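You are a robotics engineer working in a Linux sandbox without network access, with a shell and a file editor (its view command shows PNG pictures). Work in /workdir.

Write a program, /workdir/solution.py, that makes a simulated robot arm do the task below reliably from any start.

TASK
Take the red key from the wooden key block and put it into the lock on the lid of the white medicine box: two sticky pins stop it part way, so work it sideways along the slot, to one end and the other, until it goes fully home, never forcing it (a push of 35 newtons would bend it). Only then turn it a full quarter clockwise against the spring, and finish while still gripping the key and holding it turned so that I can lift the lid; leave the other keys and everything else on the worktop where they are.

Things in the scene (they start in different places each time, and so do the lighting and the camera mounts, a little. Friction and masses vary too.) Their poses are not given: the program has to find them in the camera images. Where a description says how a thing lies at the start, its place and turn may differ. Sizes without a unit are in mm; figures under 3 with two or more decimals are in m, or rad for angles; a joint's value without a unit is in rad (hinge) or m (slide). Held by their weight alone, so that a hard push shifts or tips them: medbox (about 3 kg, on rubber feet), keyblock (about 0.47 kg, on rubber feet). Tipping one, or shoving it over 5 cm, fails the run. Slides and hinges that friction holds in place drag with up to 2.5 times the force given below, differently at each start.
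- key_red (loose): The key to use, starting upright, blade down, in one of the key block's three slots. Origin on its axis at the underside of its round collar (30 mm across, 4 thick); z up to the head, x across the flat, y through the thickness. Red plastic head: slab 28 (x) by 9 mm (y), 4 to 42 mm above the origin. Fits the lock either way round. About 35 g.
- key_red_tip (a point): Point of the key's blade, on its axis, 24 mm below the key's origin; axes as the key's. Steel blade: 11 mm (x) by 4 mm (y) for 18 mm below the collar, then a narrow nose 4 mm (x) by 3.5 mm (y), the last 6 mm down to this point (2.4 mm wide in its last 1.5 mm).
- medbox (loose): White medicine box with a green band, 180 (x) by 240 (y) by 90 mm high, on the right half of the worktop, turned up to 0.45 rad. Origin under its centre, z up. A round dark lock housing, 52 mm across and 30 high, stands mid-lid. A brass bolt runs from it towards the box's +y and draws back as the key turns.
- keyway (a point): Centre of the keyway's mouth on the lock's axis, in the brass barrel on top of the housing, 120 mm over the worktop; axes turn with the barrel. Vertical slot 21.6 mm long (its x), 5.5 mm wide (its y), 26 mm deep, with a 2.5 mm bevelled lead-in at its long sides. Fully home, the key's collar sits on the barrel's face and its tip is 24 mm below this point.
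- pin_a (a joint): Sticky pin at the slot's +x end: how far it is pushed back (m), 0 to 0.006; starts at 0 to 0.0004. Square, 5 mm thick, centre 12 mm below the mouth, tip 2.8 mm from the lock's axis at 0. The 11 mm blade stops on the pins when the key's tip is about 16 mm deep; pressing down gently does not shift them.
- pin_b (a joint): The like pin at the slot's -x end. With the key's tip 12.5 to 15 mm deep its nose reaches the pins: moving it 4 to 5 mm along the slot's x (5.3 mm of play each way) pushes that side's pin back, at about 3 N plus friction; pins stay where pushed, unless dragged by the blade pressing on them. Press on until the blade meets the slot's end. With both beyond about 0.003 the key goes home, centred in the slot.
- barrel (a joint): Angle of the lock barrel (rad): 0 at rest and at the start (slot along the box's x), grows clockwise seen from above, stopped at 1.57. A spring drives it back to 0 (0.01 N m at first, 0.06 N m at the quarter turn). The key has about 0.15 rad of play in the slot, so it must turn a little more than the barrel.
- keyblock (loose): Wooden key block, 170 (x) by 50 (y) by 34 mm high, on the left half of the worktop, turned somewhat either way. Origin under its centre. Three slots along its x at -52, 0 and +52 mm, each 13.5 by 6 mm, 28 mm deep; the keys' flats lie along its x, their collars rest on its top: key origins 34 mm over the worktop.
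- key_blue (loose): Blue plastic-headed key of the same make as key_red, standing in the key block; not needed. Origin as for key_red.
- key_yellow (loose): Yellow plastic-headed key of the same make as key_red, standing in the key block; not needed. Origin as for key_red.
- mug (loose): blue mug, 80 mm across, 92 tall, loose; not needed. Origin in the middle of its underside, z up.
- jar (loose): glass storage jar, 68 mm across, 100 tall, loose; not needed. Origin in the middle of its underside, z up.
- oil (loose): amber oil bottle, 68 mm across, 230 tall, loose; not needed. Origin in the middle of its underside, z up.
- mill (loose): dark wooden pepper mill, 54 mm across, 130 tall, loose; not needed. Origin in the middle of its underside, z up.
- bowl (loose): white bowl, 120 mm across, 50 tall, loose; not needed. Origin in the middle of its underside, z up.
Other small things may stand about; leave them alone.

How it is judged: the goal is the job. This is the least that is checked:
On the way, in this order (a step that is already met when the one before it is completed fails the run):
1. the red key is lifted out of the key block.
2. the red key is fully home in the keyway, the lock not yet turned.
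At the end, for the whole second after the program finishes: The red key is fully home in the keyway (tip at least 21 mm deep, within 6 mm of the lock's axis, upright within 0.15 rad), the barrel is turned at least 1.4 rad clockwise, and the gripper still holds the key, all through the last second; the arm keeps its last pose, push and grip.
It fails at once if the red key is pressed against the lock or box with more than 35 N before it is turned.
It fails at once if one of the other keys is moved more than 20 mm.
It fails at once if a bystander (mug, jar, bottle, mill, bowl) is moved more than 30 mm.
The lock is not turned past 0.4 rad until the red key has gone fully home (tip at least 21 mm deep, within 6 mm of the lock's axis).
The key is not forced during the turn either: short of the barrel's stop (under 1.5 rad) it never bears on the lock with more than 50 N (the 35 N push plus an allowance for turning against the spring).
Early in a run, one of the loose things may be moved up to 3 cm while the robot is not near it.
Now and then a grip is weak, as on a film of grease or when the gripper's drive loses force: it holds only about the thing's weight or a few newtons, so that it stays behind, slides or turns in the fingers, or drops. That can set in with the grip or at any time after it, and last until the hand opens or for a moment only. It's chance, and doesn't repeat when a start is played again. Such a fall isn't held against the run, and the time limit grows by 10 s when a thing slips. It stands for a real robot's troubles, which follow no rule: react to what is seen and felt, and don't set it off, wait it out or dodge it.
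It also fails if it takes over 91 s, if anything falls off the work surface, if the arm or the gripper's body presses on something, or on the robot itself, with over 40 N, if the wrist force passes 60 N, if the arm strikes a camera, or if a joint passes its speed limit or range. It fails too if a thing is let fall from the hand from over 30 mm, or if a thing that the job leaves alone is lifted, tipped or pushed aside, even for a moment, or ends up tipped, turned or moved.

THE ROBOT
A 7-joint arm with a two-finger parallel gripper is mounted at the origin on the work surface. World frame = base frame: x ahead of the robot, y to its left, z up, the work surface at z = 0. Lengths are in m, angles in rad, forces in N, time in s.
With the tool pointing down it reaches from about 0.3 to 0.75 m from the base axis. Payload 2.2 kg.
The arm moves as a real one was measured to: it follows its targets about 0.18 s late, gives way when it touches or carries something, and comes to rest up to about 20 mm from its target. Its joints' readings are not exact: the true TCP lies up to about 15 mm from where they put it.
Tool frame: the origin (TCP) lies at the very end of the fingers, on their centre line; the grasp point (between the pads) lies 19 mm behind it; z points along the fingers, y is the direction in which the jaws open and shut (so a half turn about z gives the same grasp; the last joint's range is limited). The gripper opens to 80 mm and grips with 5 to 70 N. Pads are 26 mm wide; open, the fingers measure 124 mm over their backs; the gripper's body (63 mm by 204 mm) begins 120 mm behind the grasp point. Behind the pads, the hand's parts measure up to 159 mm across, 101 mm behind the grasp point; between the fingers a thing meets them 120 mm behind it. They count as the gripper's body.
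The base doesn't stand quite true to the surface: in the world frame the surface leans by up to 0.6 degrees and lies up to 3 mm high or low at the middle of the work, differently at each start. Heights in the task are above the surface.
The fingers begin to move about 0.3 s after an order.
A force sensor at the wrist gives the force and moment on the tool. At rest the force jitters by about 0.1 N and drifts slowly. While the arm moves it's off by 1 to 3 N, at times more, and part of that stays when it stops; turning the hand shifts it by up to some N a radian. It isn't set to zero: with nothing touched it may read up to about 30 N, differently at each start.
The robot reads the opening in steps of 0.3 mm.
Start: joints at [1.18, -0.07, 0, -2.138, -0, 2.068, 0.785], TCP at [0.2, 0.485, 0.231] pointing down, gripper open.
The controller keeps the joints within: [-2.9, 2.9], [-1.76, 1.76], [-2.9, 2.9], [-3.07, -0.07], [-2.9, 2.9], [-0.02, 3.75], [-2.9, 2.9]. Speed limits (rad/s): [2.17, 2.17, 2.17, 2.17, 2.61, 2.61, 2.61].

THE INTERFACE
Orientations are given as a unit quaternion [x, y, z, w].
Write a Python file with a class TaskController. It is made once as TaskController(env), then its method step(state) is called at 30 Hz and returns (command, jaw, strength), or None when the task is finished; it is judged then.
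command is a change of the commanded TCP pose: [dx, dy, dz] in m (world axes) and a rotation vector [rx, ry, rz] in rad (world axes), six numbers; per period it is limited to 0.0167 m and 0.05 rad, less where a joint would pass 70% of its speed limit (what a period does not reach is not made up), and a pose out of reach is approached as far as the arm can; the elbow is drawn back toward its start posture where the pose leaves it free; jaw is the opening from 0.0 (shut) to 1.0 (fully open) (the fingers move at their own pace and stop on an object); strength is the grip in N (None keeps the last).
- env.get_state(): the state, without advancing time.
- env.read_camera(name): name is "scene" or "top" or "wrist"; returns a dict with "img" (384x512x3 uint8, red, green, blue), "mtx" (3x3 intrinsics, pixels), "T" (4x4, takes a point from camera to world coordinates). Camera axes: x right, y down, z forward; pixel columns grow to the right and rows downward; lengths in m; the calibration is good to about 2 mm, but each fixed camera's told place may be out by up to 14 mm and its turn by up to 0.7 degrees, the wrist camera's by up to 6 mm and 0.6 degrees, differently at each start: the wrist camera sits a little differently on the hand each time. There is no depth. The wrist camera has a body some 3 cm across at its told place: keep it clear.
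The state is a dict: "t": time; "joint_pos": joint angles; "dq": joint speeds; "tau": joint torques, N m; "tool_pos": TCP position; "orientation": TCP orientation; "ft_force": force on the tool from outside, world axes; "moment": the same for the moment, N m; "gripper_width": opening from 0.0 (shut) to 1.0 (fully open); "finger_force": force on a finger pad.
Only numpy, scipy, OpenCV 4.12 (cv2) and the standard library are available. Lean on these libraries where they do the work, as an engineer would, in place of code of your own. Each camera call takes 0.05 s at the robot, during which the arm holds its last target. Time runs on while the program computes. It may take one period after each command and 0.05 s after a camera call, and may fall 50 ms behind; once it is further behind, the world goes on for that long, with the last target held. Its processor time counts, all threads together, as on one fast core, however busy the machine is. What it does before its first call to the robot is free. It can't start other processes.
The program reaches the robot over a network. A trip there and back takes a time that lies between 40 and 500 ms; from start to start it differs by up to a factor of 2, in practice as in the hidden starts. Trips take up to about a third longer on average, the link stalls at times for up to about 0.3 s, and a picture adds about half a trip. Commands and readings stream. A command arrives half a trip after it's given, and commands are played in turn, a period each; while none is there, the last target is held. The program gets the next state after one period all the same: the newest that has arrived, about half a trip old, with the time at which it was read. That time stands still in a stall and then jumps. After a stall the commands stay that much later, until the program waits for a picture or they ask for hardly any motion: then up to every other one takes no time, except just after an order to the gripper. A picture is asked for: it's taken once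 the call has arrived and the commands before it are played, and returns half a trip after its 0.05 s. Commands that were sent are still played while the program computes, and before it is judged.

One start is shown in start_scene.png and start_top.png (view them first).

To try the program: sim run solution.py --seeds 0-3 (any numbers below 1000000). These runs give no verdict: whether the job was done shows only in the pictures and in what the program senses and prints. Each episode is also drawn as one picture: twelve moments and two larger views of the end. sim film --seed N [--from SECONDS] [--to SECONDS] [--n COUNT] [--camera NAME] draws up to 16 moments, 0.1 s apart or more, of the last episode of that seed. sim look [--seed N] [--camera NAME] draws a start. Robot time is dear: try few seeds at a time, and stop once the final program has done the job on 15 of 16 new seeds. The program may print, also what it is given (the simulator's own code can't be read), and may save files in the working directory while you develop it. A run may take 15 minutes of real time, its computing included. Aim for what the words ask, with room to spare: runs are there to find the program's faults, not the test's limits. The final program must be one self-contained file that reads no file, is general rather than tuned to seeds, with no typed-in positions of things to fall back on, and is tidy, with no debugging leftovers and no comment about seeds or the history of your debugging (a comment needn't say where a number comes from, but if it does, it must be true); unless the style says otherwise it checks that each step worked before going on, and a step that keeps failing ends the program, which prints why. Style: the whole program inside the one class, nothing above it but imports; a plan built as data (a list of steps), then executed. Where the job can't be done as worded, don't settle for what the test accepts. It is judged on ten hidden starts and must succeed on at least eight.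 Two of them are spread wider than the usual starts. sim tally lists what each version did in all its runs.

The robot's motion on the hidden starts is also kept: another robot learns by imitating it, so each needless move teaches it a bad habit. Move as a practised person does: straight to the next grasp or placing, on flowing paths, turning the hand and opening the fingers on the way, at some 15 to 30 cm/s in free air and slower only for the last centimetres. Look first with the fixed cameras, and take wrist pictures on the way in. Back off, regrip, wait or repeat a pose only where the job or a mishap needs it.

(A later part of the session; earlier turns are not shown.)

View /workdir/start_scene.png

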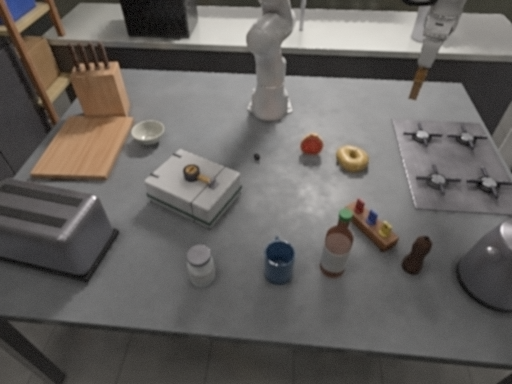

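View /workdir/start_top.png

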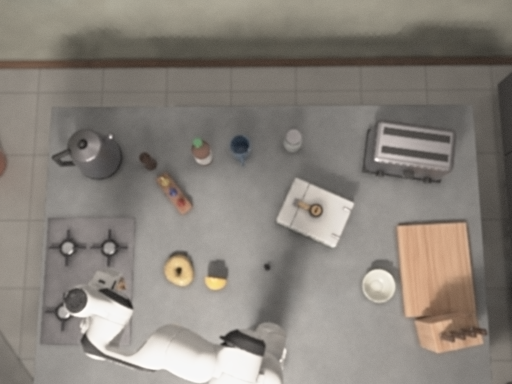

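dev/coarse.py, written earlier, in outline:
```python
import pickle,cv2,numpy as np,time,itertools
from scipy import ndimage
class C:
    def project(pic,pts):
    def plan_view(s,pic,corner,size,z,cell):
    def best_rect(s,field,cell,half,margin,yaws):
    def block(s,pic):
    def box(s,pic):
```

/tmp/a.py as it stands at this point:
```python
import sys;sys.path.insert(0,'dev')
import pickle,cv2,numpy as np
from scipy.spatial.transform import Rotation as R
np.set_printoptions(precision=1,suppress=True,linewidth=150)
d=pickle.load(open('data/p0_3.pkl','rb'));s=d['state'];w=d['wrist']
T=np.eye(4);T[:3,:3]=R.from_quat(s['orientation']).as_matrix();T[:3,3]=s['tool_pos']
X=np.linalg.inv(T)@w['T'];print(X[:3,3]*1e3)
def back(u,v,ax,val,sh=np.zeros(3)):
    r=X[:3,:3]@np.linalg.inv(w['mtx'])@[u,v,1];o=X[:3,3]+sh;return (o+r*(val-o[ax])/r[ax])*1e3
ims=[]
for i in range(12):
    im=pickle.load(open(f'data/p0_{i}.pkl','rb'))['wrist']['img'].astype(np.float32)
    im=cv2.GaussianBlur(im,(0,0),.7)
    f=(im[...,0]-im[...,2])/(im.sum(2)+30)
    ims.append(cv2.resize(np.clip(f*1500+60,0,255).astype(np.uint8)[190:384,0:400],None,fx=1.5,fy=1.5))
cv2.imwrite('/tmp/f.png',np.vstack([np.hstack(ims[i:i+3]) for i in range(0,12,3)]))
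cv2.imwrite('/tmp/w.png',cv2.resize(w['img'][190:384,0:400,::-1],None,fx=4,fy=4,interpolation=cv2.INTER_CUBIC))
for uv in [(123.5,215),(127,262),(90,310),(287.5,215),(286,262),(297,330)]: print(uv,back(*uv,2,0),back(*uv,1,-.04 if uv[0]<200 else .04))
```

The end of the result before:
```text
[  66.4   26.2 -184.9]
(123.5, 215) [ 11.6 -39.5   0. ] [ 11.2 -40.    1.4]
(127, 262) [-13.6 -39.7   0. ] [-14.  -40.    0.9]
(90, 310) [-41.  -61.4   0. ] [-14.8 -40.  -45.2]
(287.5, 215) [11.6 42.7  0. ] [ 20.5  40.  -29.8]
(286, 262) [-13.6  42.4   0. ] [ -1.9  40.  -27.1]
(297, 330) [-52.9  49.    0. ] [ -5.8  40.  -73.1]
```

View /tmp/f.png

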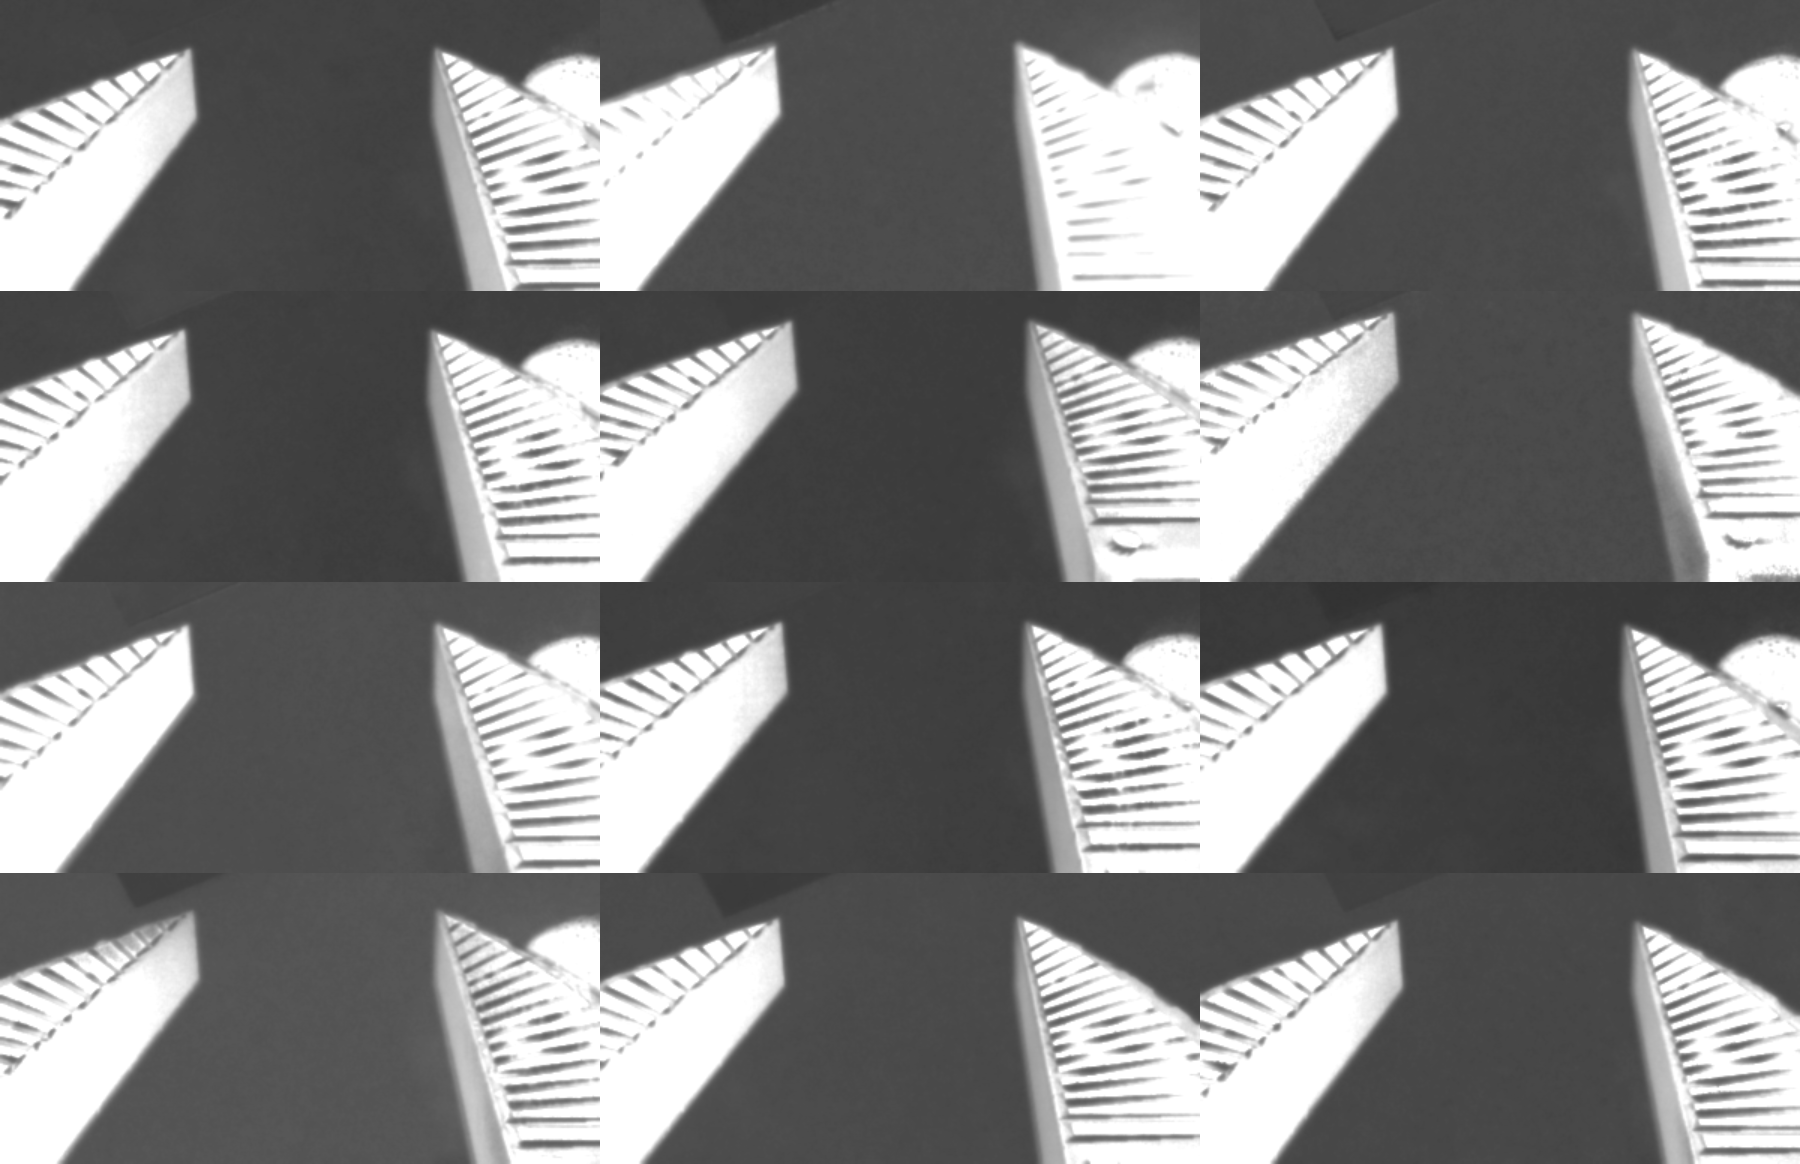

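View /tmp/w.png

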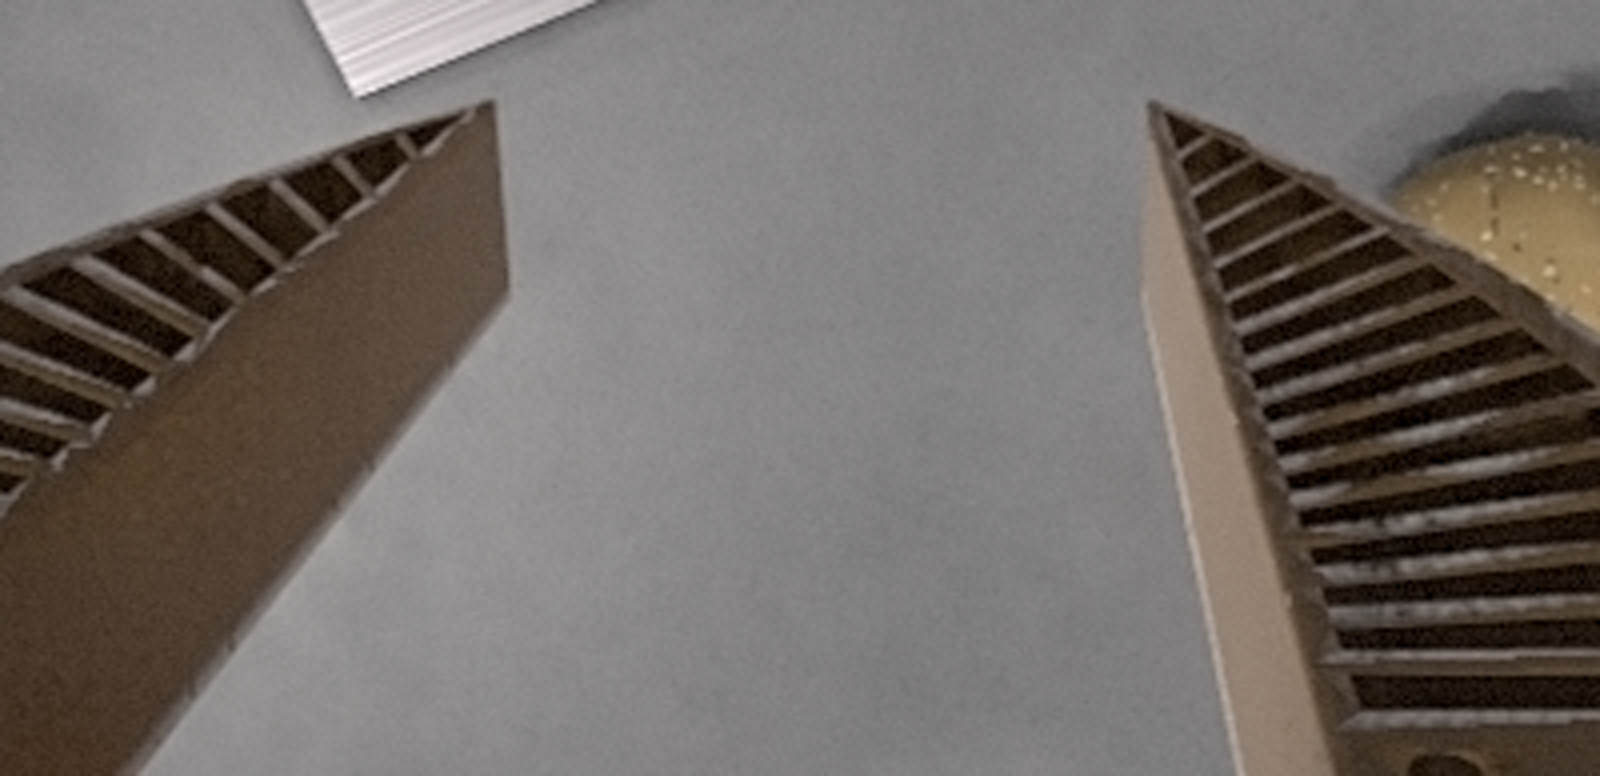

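```bash
cd /workdir; cat > dev/fit.py <<'E'
import itertools,cv2,numpy as np
from scipy.optimize import least_squares
from scipy.spatial.transform import Rotation
class F:
    dbg=None
    @staticmethod
    def pose(position=(0,0,0),rotvec=(0,0,0)):
        T=np.eye(4); T[:3,:3]=cv2.Rodrigues(np.array(rotvec,float))[0]; T[:3,3]=position; return T
    @staticmethod
    def pixels(mtx,T,points):
        p=(points@T[:3,:3].T+T[:3,3])@mtx.T
        return (p[...,:2]/p[...,2:]).astype(np.float32)
    @staticmethod
    def cylinder(radius,*heights):
        a=np.linspace(0,2*np.pi,48,endpoint=False)
        return np.vstack([np.c_[radius*np.cos(a),radius*np.sin(a),np.full(48,z)] for z in heights])
    @staticmethod
    def slab(xs,ys,zs,rounding=0.):
        core=[(lo+rounding,hi-rounding) for lo,hi in (xs,ys,zs)]
        ball=np.array([d for d in itertools.product((-1,0,1),repeat=3) if any(d)],float)
        ball*=rounding/np.linalg.norm(ball,axis=1,keepdims=True)
        return np.unique((np.array(list(itertools.product(*core)))[:,None]+ball).reshape(-1,3),axis=0)
    def cover(self,mtx,T,solids,margin):
        mask=np.zeros((384,512),np.uint8)
        for solid in solids:
            hull=cv2.convexHull(self.pixels(mtx,T,solid))
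            cv2.fillConvexPoly(mask,np.round(hull).astype(np.int32),1)
        return cv2.dilate(mask,np.ones((2*margin+1,)*2,np.uint8))>0
    def outline(self,mtx,T,solid,hidden):
        uv=self.pixels(mtx,T,solid)
        ring=cv2.convexHull(uv,returnPoints=False)[:,0]; ring=np.r_[ring,ring[0]]
        edges=np.diff(uv[ring],axis=0); lengths=np.linalg.norm(edges,axis=1); ends=np.r_[0,np.cumsum(lengths)]
        at=np.arange(0,ends[-1],1.5); k=np.searchsorted(ends,at,side='right')-1
        share=((at-ends[k])/lengths[k])[:,None]
        points=solid[ring[k]]*(1-share)+solid[ring[k+1]]*share
        normals=edges[k][:,::-1]*(1,-1)/lengths[k,None]
        u,v=np.round(self.pixels(mtx,T,points)).astype(int).T
        seen=(u>3)&(u<508)&(v>3)&(v<380)
        seen[seen]=~hidden[v[seen],u[seen]]
        return points[seen],normals[seen]
    def fit(self,mtx,guess,parts,spread,search,hidden=False):
        """parts: (solid, field, solids that hide it)"""
        def outlines(T,hidden):
            return [(field,*self.outline(mtx,T,solid,self.cover(mtx,T,covers,1)|hidden)) for solid,field,covers in parts]
        T=guess.copy()
        if search:
            score=0
            shifts=np.mgrid[-search:search+1:2,-search:search+1:2].reshape(2,-1).T.astype(np.float32)
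            for field,points,normals in outlines(T,False):
                at=self.pixels(mtx,T,points)[None,::2]+shifts[:,None]; n=2*normals[::2].astype(np.float32)
                if len(n): score=score+(self.sample(field,at-n)-self.sample(field,at+n)).sum(1)
            T[:2,3]+=shifts[np.argmax(score)]*T[2,3]/mtx[0,0]
        x=np.linalg.inv(guess)@T; x=np.r_[x[:3,3],0,0,0]; spread=np.array(spread)
        for reach in (5,3,2,2):
            T=guess@self.pose(x[:3],x[3:]); rows=[]; total=0
            for field,points,normals in outlines(T,hidden):
                if not len(points): continue
                total+=len(points)
                steps=np.arange(-reach-1,reach+1.1,.5); uv=self.pixels(mtx,T,points)
                profile=self.sample(field,uv[:,None]+steps[:,None]*normals[:,None])
                fall=profile[:,:-2]-profile[:,2:]
                k=np.argmax(fall[:,1:-1],axis=1)+1; i=np.arange(len(k))
                a,b,c=fall[i,k-1],fall[i,k],fall[i,k+1]
                offset=steps[k+1]+.25*(c-a)/np.maximum(2*b-a-c,1e-6)
                ok=(b>=np.maximum(a,c))&(b>max(.35*np.percentile(b,75),.05))
                rows.append(np.c_[points,normals,uv+offset[:,None]*normals][ok])
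            rows=np.vstack(rows+[np.zeros((0,7))])
            if len(rows)<15: return guess,0.
            def miss(x): return ((self.pixels(mtx,guess@self.pose(x[:3],x[3:]),rows[:,:3])-rows[:,5:])*rows[:,3:5]).sum(1)
            weight=1/np.sqrt(1+(miss(x)/(.25*reach))**2) if reach<5 else 1
            x=least_squares(lambda x:np.r_[miss(x)*weight,x/spread],x,x_scale=spread,method='lm').x
        if self.dbg is not None: self.dbg.append((rows[:,5:],self.pixels(mtx,guess@self.pose(x[:3],x[3:]),rows[:,:3]),miss(x)))
        return guess@self.pose(x[:3],x[3:]),np.sum(abs(miss(x))<1)/total
    @staticmethod
    def sample(field,uv):
        return cv2.remap(field,uv.astype(np.float32),None,cv2.INTER_LINEAR,borderMode=cv2.BORDER_REPLICATE)
    @staticmethod
    def fields(img):
        r,g,b=cv2.split(cv2.GaussianBlur(img.astype(np.float32),(0,0),.7))
        warm=(r-b)/(r+g+b+30)
        return dict(warm=np.clip((warm-np.median(warm[::4,::4]))/.1,0,1),red=np.clip(r-2*g+b,0,None)/80,brass=(r-b)/60,dark=-(r+g+b)/200)
    def fingers(self,opening,w=.0127,gap=0.,tip=.001,back=.033):
        return [np.array([(x,side*(opening/2+gap+y),z) for x in (-w,w) for y,z in ((0,0),(tip,0),(0,-.08),(back,-.08))]) for side in (-1,1)]
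def draw(img,dbg,z=4,box=None):
    im=cv2.resize(img[...,::-1],None,fx=z,fy=z,interpolation=cv2.INTER_CUBIC)
    for a,b,m in dbg:
        for p in b: cv2.circle(im,tuple(int(v) for v in (p+.5)*z),1,(255,255,0),-1)
        for p,e in zip(a,m):
            if abs(e)>.7: cv2.circle(im,tuple(int(v) for v in (p+.5)*z),1,(0,255,255),-1)
    if box is not None: im=im[box[1]*z:box[3]*z,box[0]*z:box[2]*z]
    return im
E
sed -i 's/return (p\[...,:2\]\/p\[...,2:\]).astype(np.float32)/return p[...,:2]\/p[...,2:]/; s/cv2.convexHull(self.pixels(mtx,T,solid))/cv2.convexHull(self.pixels(mtx,T,solid).astype(np.float32))/; s/cv2.convexHull(uv,/cv2.convexHull(uv.astype(np.float32),/' dev/fit.py
cat > /tmp/a.py <<'E'
import sys;sys.path.insert(0,'dev')
import pickle,time
from fit import *
R=Rotation
np.set_printoptions(precision=2,suppress=True,linewidth=150)
f=F();D=[pickle.load(open(f'data/p0_{i}.pkl','rb')) for i in range(12)]
s=D[3]['state'];T=np.eye(4);T[:3,:3]=R.from_quat(s['orientation']).as_matrix();T[:3,3]=s['tool_pos']
X=np.linalg.inv(T)@D[3]['wrist']['T'];print(X[:3,3]*1e3,R.from_matrix(X[:3,:3]).as_rotvec()*1e3)
FL=[f.fields(d['wrist']['img'])['warm'] for d in D]
def run(p,show=False):
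    out=[];ims=[];c=[]
    for d,fl in zip(D,FL):
        w=d['wrist'];f.dbg=[];t=time.process_time()
        fin=f.fingers(.08,*p);hid=f.cover(w['mtx'],np.linalg.inv(X),[f.slab((-.03,.03),(-.1,.1),(-.1,-.07))],0)
        Tc,q=f.fit(w['mtx'],np.linalg.inv(X),[(s,fl,[]) for s in fin],[.01]*3+[.005]*3,20,hid)
        E=X@Tc;out.append(np.r_[E[:3,3]*1e3,R.from_matrix(E[:3,:3]).as_rotvec()*1e3,q,time.process_time()-t]);c.append(np.mean(np.minimum(abs(f.dbg[0][2]),1)))
        if show: ims.append(draw(w['img'],f.dbg,2,(0,190,400,384)))
    if show: cv2.imwrite('/tmp/f.png',np.vstack([np.hstack(ims[i:i+2]) for i in range(0,6,2)]));print(np.array(out));print(np.mean(out,0))
    return np.mean(c)
from scipy.optimize import minimize
r=minimize(lambda p:run([p[0]/1e3,0,p[1]/1e3,p[2]/1e3]),[12.7,1,30],method='Nelder-Mead',options=dict(maxfev=50,initial_simplex=[[12.7,1,30],[13.3,1,30],[12.7,2,30],[12.7,1,34]]));print(r.x,r.fun)
p=r.x;run([p[0]/1e3,0,p[1]/1e3,p[2]/1e3],True)
E
python3 /tmp/a.py
```

View /tmp/f.png

```text
[  66.37   26.21 -184.89] [-180.11 -178.81 1563.3 ]
Traceback (most recent call last):
  File "/tmp/a.py", line 21, in <module>
    r=minimize(lambda p:run([p[0]/1e3,0,p[1]/1e3,p[2]/1e3]),[12.7,1,30],method='Nelder-Mead',options=dict(maxfev=50,initial_simplex=[[12.7,1,30],[13.3,1,30],[12.7,2,30],[12.7,1,34]]));print(r.x,r.fun)
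  File "/tmp/a.py", line 21, in <lambda>
    r=minimize(lambda p:run([p[0]/1e3,0,p[1]/1e3,p[2]/1e3]),[12.7,1,30],method='Nelder-Mead',options=dict(maxfev=50,initial_simplex=[[12.7,1,30],[13.3,1,30],[12.7,2,30],[12.7,1,34]]));print(r.x,r.fun)
                        ~~~^^^^^^^^^^^^^^^^^^^^^^^^^^^^^^^^
  File "/tmp/a.py", line 16, in run
    E=X@Tc;out.append(np.r_[E[:3,3]*1e3,R.from_matrix(E[:3,:3]).as_rotvec()*1e3,q,time.process_time()-t]);c.append(np.mean(np.minimum(abs(f.dbg[0][2]),1)))
                                                                                                                                          ~~~~~^^^
IndexError: list index out of range
```

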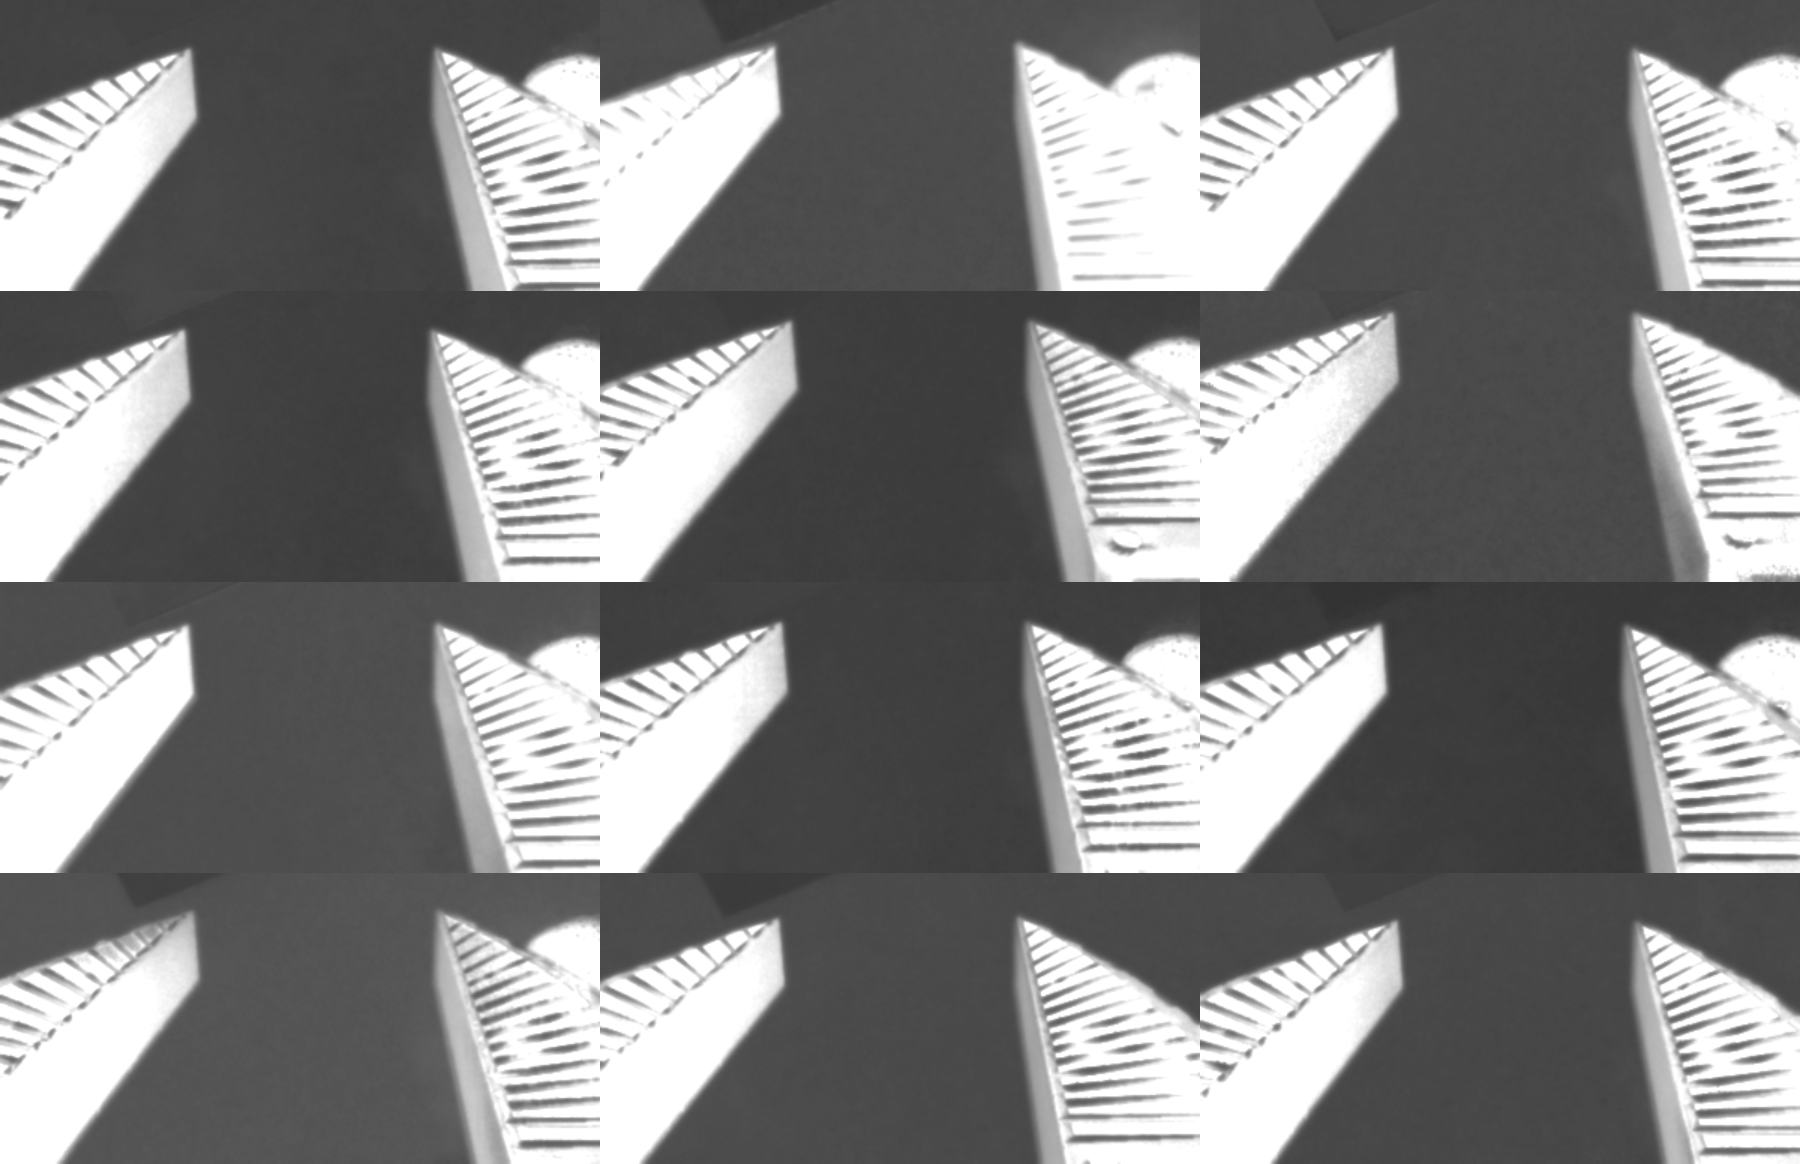

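```bash
cd /workdir; sed -i 's/(0,-.08),(back,-.08)/(0,-.1),(back,-.1)/' dev/fit.py; sed -i 's/,20,hid)/,20)/; s/\[12.7,1,30\]/[12.7,1,38]/g; s/13.3,1,30/13.3,1,38/; s/12.7,2,30/12.7,2,38/' /tmp/a.py; python3 /tmp/a.py
```

View /tmp/f.png

```text
[  66.37   26.21 -184.89] [-180.11 -178.81 1563.3 ]
[13.74  1.78  5.16] 0.32403702021225717
[[-1.21  3.37 -3.97  7.58  0.1  -2.56  0.51  0.01]
 [-1.09 -2.96 -1.4   1.99  6.49  1.34  0.55  0.01]
 [-1.76  2.94 -1.51 -4.69  3.68  6.26  0.5   0.02]
 [ 2.56  1.64 -4.09  4.59 -1.96 -4.88  0.55  0.02]
 [ 3.26  2.01  1.78  0.93  0.09  1.67  0.51  0.01]
 [ 6.82  3.05  1.13 -2.05  3.8  -1.61  0.54  0.02]
 [ 1.67  3.62 -2.15  0.7   0.05  0.22  0.47  0.02]
 [ 1.59  0.08 -2.71  0.22 -0.64 -4.93  0.54  0.02]
 [ 0.84 -0.54 -1.65 -1.37 -1.52 -6.28  0.53  0.02]
 [ 2.67  3.82 -2.06  1.15  3.84 -9.26  0.54  0.02]
 [-1.07 -2.06  0.17  4.26  3.92  1.26  0.51  0.02]
 [-2.46  3.97  0.18 -7.28  2.08  4.61  0.52  0.02]]
[ 0.98  1.58 -1.36  0.5   1.66 -1.18  0.52  0.02]
```

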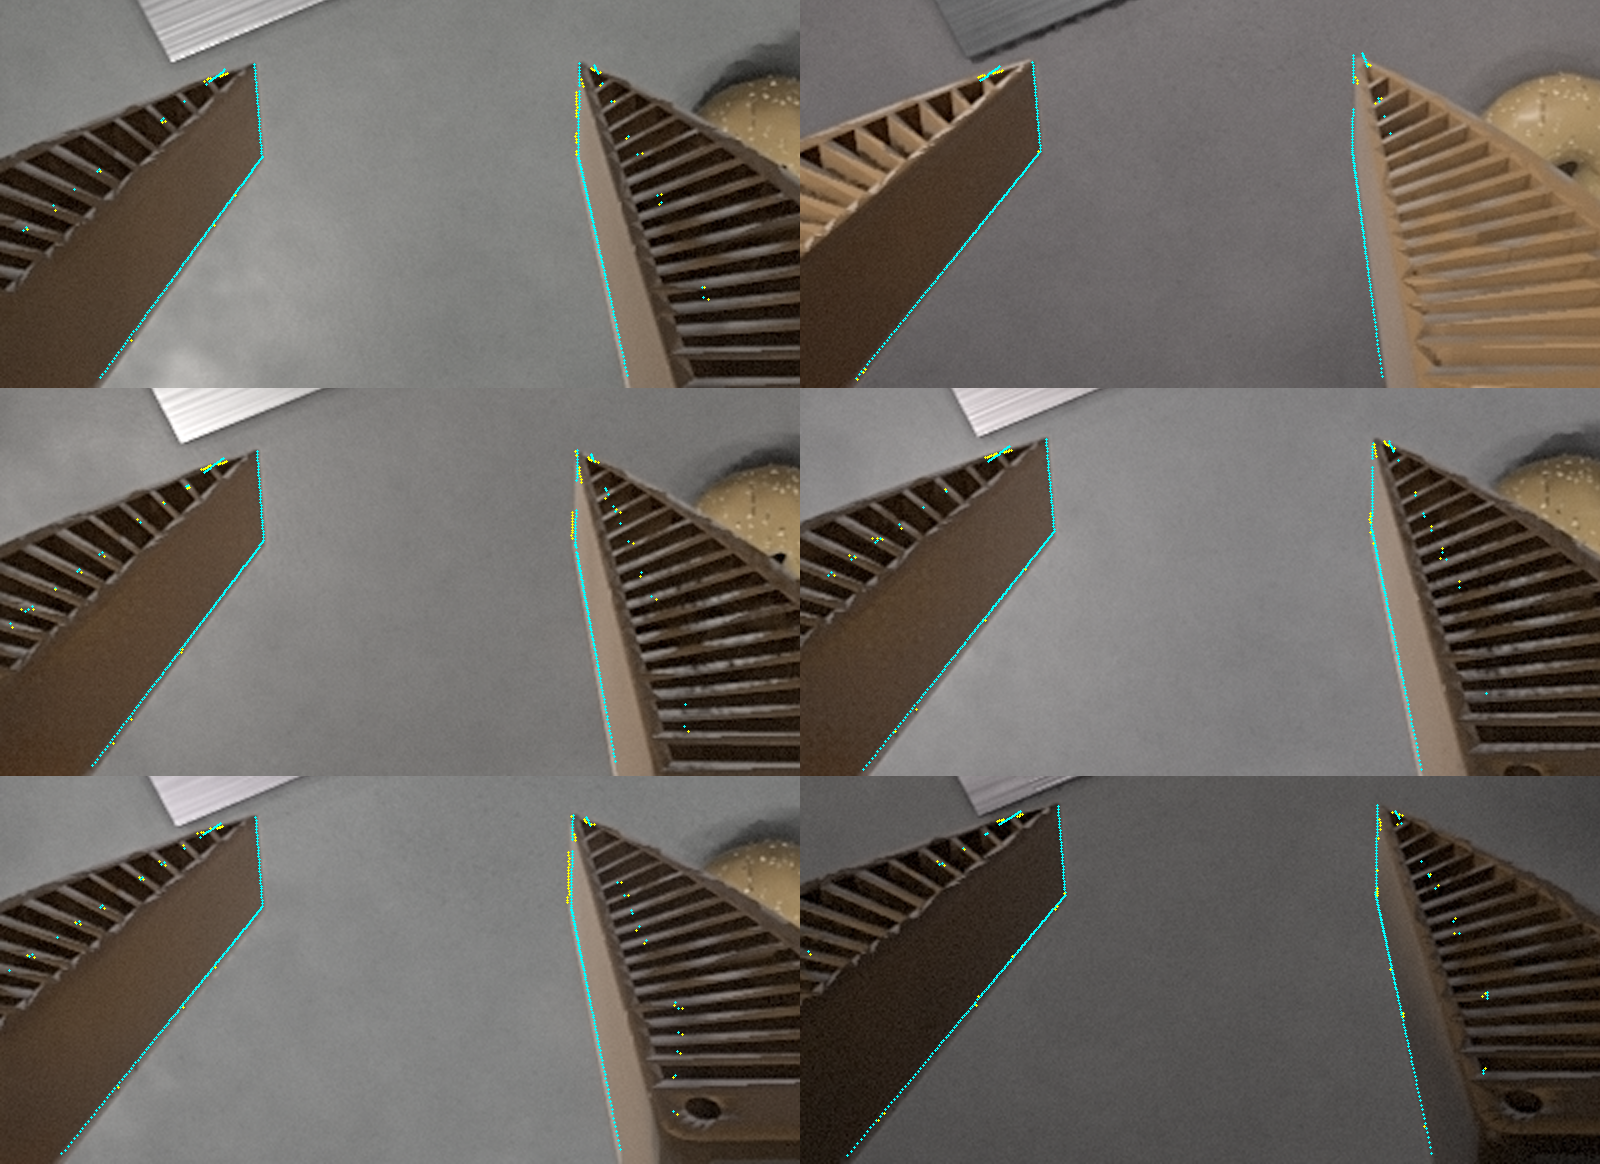

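```bash
cd /workdir; python3 - <<'E'
s=open('/tmp/a.py').read()
s=s.replace("c.append(np.mean(np.minimum(abs(f.dbg[0][2]),1)))","c.append(-np.sum(np.exp(-f.dbg[0][2]**2/.5))/np.sum(abs(f.dbg[0][2])<1)*q)")
s=s.replace("[12.7,1,34]","[12.7,1,44]").replace("maxfev=50","maxfev=70")
s=s.replace("""FL=[f.fields(d['wrist']['img'])['warm'] for d in D]""","""def fl(img):
    r,g,b=cv2.split(cv2.GaussianBlur(img.astype(np.float32),(0,0),.7))
    w=(r-b)/(r+g+b+30);w-=np.median(w[::4,::4])
    return np.clip(w/float(sys.argv[1]),0,1)
FL=[fl(d['wrist']['img']) for d in D]""")
open('/tmp/a.py','w').write(s)
E
python3 /tmp/a.py .15 | tail -14; python3 /tmp/a.py .06
```

View /tmp/f.png

```text
[11.91  0.82 50.61] -0.5585444988671571
[[-2.66  3.74 -5.1   3.44  9.84  4.63  0.69  0.02]
 [-2.34 -3.1  -0.94  0.17  4.54 -8.9   0.72  0.02]
 [-3.6   2.91 -2.04 -6.32  1.33  4.2   0.72  0.02]
 [ 0.66  1.93 -4.96  3.38 -0.04  3.46  0.72  0.02]
 [ 1.62  2.19  1.1  -1.92  4.35  3.57  0.68  0.02]
 [ 4.96  3.2   0.65 -3.    5.04  3.9   0.67  0.02]
 [ 0.1   3.37 -7.46  1.59 -0.78 -5.01  0.75  0.02]
 [-0.08  0.47 -3.96 -4.22  4.67  2.17  0.67  0.02]
 [-1.04 -0.02 -3.56 -5.54  3.5   7.12  0.67  0.02]
 [ 0.81  4.39 -4.42 -3.4   5.18  1.62  0.69  0.02]
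 [-2.64 -1.78 -0.85 -0.8   9.42  3.11  0.65  0.02]
 [-4.2   4.01  0.01 -8.43  2.71  5.39  0.71  0.02]]
[-0.7   1.78 -2.63 -2.09  4.15  2.11  0.7   0.02]
[  66.37   26.21 -184.89] [-180.11 -178.81 1563.3 ]
[12.3   1.8  50.48] -0.598271452449484
[[ -3.     3.52  -3.41   7.12   6.38  -0.18   0.73   0.02]
 [ -2.37  -3.08   0.83   1.34   9.05 -12.29   0.61   0.02]
 [ -3.84   2.98  -0.94  -6.33   5.16   3.01   0.73   0.02]
 [  0.66   1.92  -4.78   3.89   1.6    0.25   0.78   0.02]
 [  1.41   1.97   2.58   0.03   2.33  -3.86   0.74   0.02]
 [  4.89   3.22   0.79  -0.97   6.43   3.12   0.82   0.02]
 [ -0.41   3.58  -5.77   1.93  -0.73  -3.62   0.77   0.02]
 [ -0.29   0.37  -3.03  -1.05   2.98  -1.59   0.74   0.02]
 [ -1.48  -0.01  -2.27  -4.31  -1.43   4.72   0.72   0.02]
 [  0.6    4.41  -4.48  -3.76   7.52  -2.25   0.73   0.02]
 [ -2.97  -1.97   0.42   2.98   6.16  -0.83   0.74   0.02]
 [ -4.14   4.11   0.23  -8.82   9.12   5.04   0.78   0.02]]
[-0.91  1.75 -1.65 -0.66  4.55 -0.71  0.74  0.02]
```

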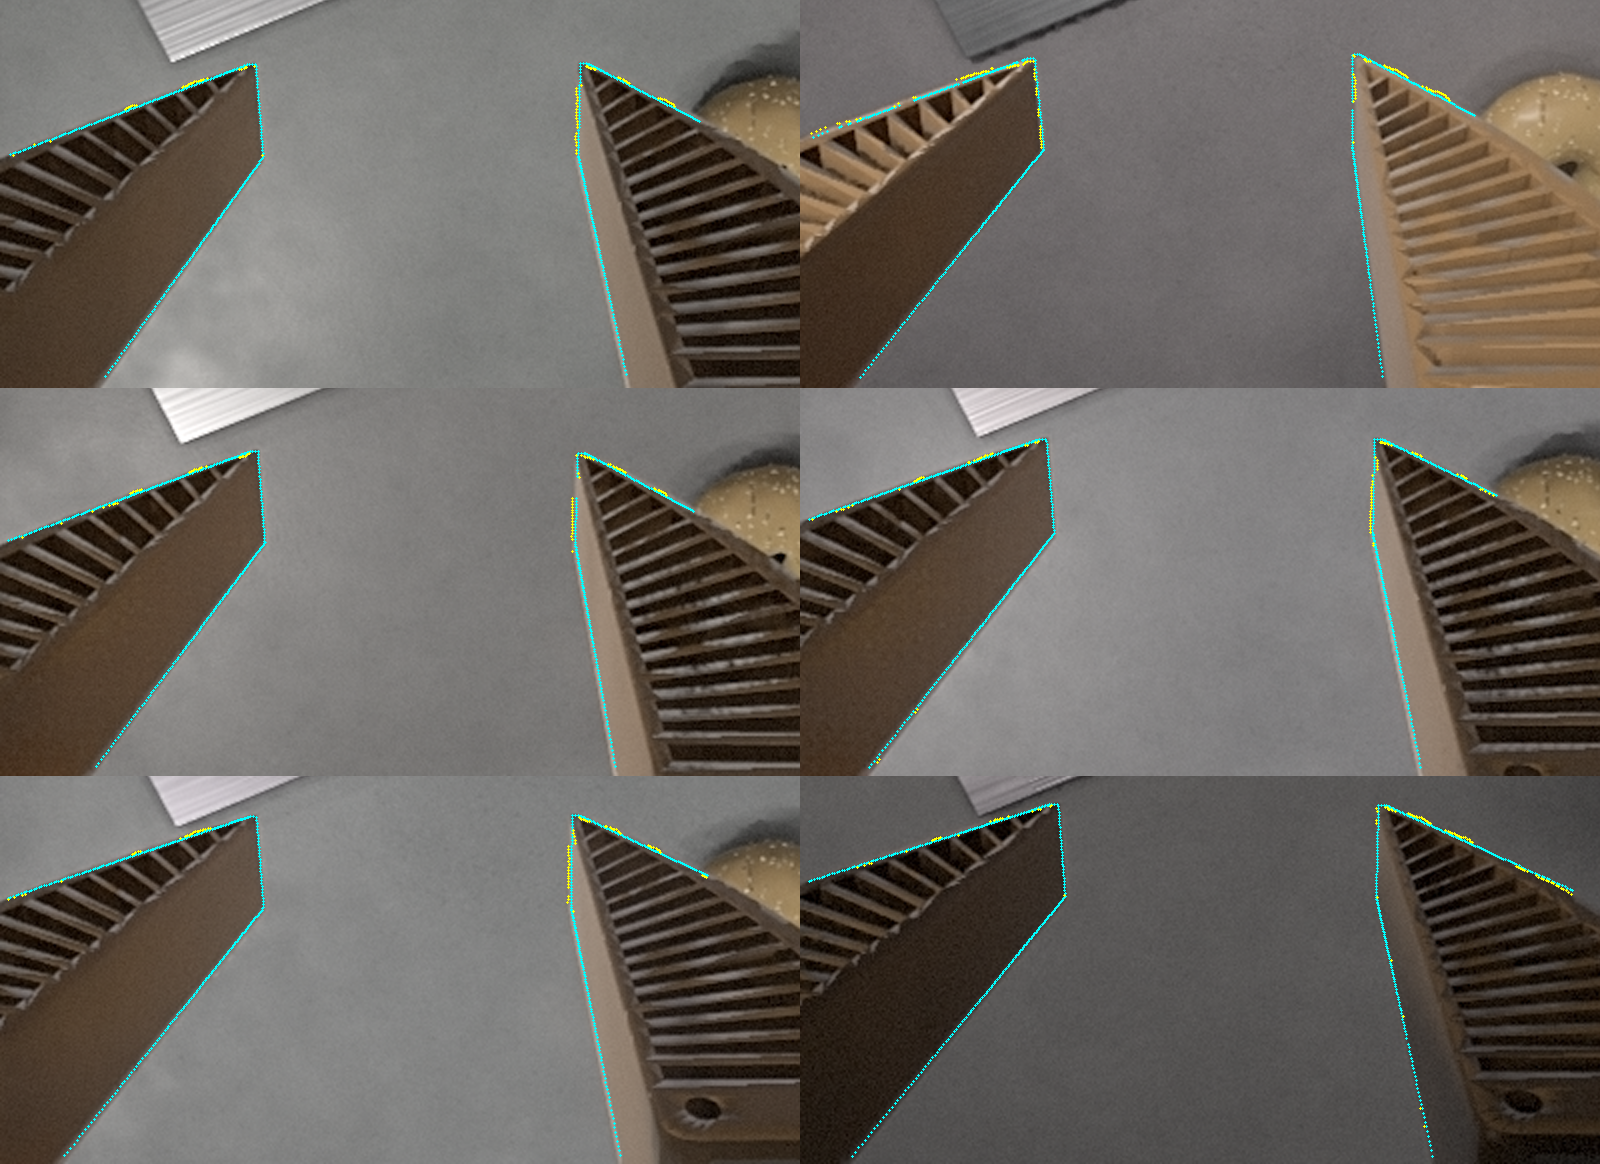

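```bash
cd /workdir; sed -i 's/w=.0127,gap=0.,tip=.001,back=.033/w=.0125,gap=0.,tip=.0015,back=.0505/; s/)\/.1,0,1),red/)\/.08,0,1),red/' dev/fit.py; cat > /tmp/b.py <<'E'
import sys;sys.path.insert(0,'dev')
import pickle,time
from fit import *
from coarse import C
R=Rotation;inv=np.linalg.inv
np.set_printoptions(precision=2,suppress=True,linewidth=150)
f=F();X=f.pose([.06637,.02621,-.18489],[-.18011,-.17881,1.5633])
collar=f.cylinder(.015,.0005,.0035);head=f.slab((-.014,.014),(-.0045,.0045),(.002,.042),.0025)
disc=f.cylinder(.017,0);hous=f.cylinder(.026,-.001,-.03);bolt=f.slab((-.007,.007),(.02,.09),(-.03,-.024))
ims=[]
for i,sid in enumerate((3759756807,1313894670)):
    d=pickle.load(open(f'data/p0_{i}.pkl','rb'));w=d['wrist'];K=w['mtx']
    Tc,q=f.fit(K,inv(X),[(s,f.fields(w['img'])['warm'],[]) for s in f.fingers(.08)],[.01]*3+[1e-5]*3,20)
    print('hand',(X@Tc)[:3,3]*1e3,q)
    v,c,yaw,slots,col=C().block(d['top']);k=slots[np.argmax(col[:,1])];_,b,by=C().box(d['top'])
    log,pics=pickle.load(open(f'data/p1_{sid}.pkl','rb'))
    for n,p in enumerate(pics):
        t=time.process_time();cam=p['T']@inv(X)@inv(Tc);fl=f.fields(p['img']);f.dbg=[]
        hid=f.cover(K,Tc,f.fingers(p['state']['gripper_width']*.08),3)
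        if n<3:
            T,q=f.fit(K,inv(cam)@f.pose([k[0],k[1],.034],[0,0,yaw]),[(collar,fl['red'],[head]),(head,fl['red'],[collar])],[.05,.05,.02,1e-5,1e-5,.1],80,hid)
        else:
            g=inv(cam)@f.pose([b[0],b[1],.12],[0,0,by])
            T,q=f.fit(K,g,[(disc,fl['brass'],[]),(hous,fl['dark'],[bolt])],[.05,.05,.02,1e-5,1e-5,1e-5],80,hid)
            for parts in ([(disc,fl['brass'],[])],[(hous,fl['dark'],[bolt])]):
                dd=f.dbg;f.dbg=None;U,qq=f.fit(K,T,parts,[.05,.05,.02,1e-5,1e-5,1e-5],0,hid);f.dbg=dd;print('        ',(cam@U)[:3,3]*1e3,round(qq,2))
            f.dbg=[];T,q=f.fit(K,T,[(disc,fl['brass'],[]),(hous,fl['dark'],[bolt]),(bolt,fl['brass'],[hous])],[.05,.05,.02,1e-5,1e-5,.1],0,hid)
        W=cam@T;print(n,W[:3,3]*1e3,'%.3f q %.2f t %.3f'%(np.arctan2(W[1,0],W[0,0]),q,time.process_time()-t))
        u,v=f.pixels(K,T,np.zeros(3)).astype(int)
        if n in(0,2,4,6): ims.append(draw(p['img'],f.dbg,3,(u-100,v-70,u+60,v+70)))
cv2.imwrite('/tmp/f.png',np.vstack([np.hstack(ims[i:i+4]) for i in range(0,8,4)]))
E
python3 /tmp/b.py
```

View /tmp/f.png

```text
hand [-2.91  3.85 -5.84] 0.7020905923344948
0 [456.12 290.21  39.26] 0.247 q 1.00 t 0.023
1 [456.1  290.11  38.81] 0.268 q 1.00 t 0.024
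2 [455.07 290.38  38.23] 0.229 q 0.82 t 0.027
         [ 544.81 -118.11  123.36] 1.0
         [ 544.84 -117.72  118.56] 0.97
3 [ 544.84 -117.77  119.71] -0.423 q 0.88 t 0.074
         [ 544.62 -117.64  122.41] 1.0
         [ 544.37 -117.28  118.87] 0.82
4 [ 544.45 -117.36  119.68] -0.424 q 0.61 t 0.097
         [ 544.47 -117.81  121.86] 1.0
         [ 543.83 -117.43  118.17] 0.63
5 [ 544.08 -117.54  119.36] -0.423 q 0.53 t 0.100
         [ 546.71 -118.98  123.52] 1.0
         [ 548.34 -118.53  119.46] 0.88
6 [ 548.13 -118.64  119.89] -0.453 q 0.84 t 0.089
hand [-2.95 -2.87 -1.12] 0.6181506849315068
0 [536.68 256.49  40.95] -0.278 q 1.00 t 0.024
1 [536.7  256.42  39.84] -0.290 q 0.99 t 0.021
2 [535.87 257.05  38.48] -0.299 q 0.91 t 0.025
         [ 652.76 -104.85  119.82] 0.13
         [ 652.8  -105.33  116.32] 0.23
3 [ 652.81 -105.33  116.46] 0.404 q 0.24 t 0.080
         [ 650.63 -106.48  114.53] 0.14
         [ 650.99 -109.39  101.14] 0.16
4 [ 651.24 -107.5   109.23] 0.384 q 0.22 t 0.077
         [605.33 -51.27 103.6 ] 0.0
         [604.24 -50.84 100.69] 0.24
5 [607.21 -50.65 107.22] 0.404 q 0.06 t 0.064
         [620. -75. 120.] 0.0
         [620.9  -73.6  120.88] 0.15
6 [621.08 -73.32 119.97] 0.400 q 0.10 t 0.060
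```

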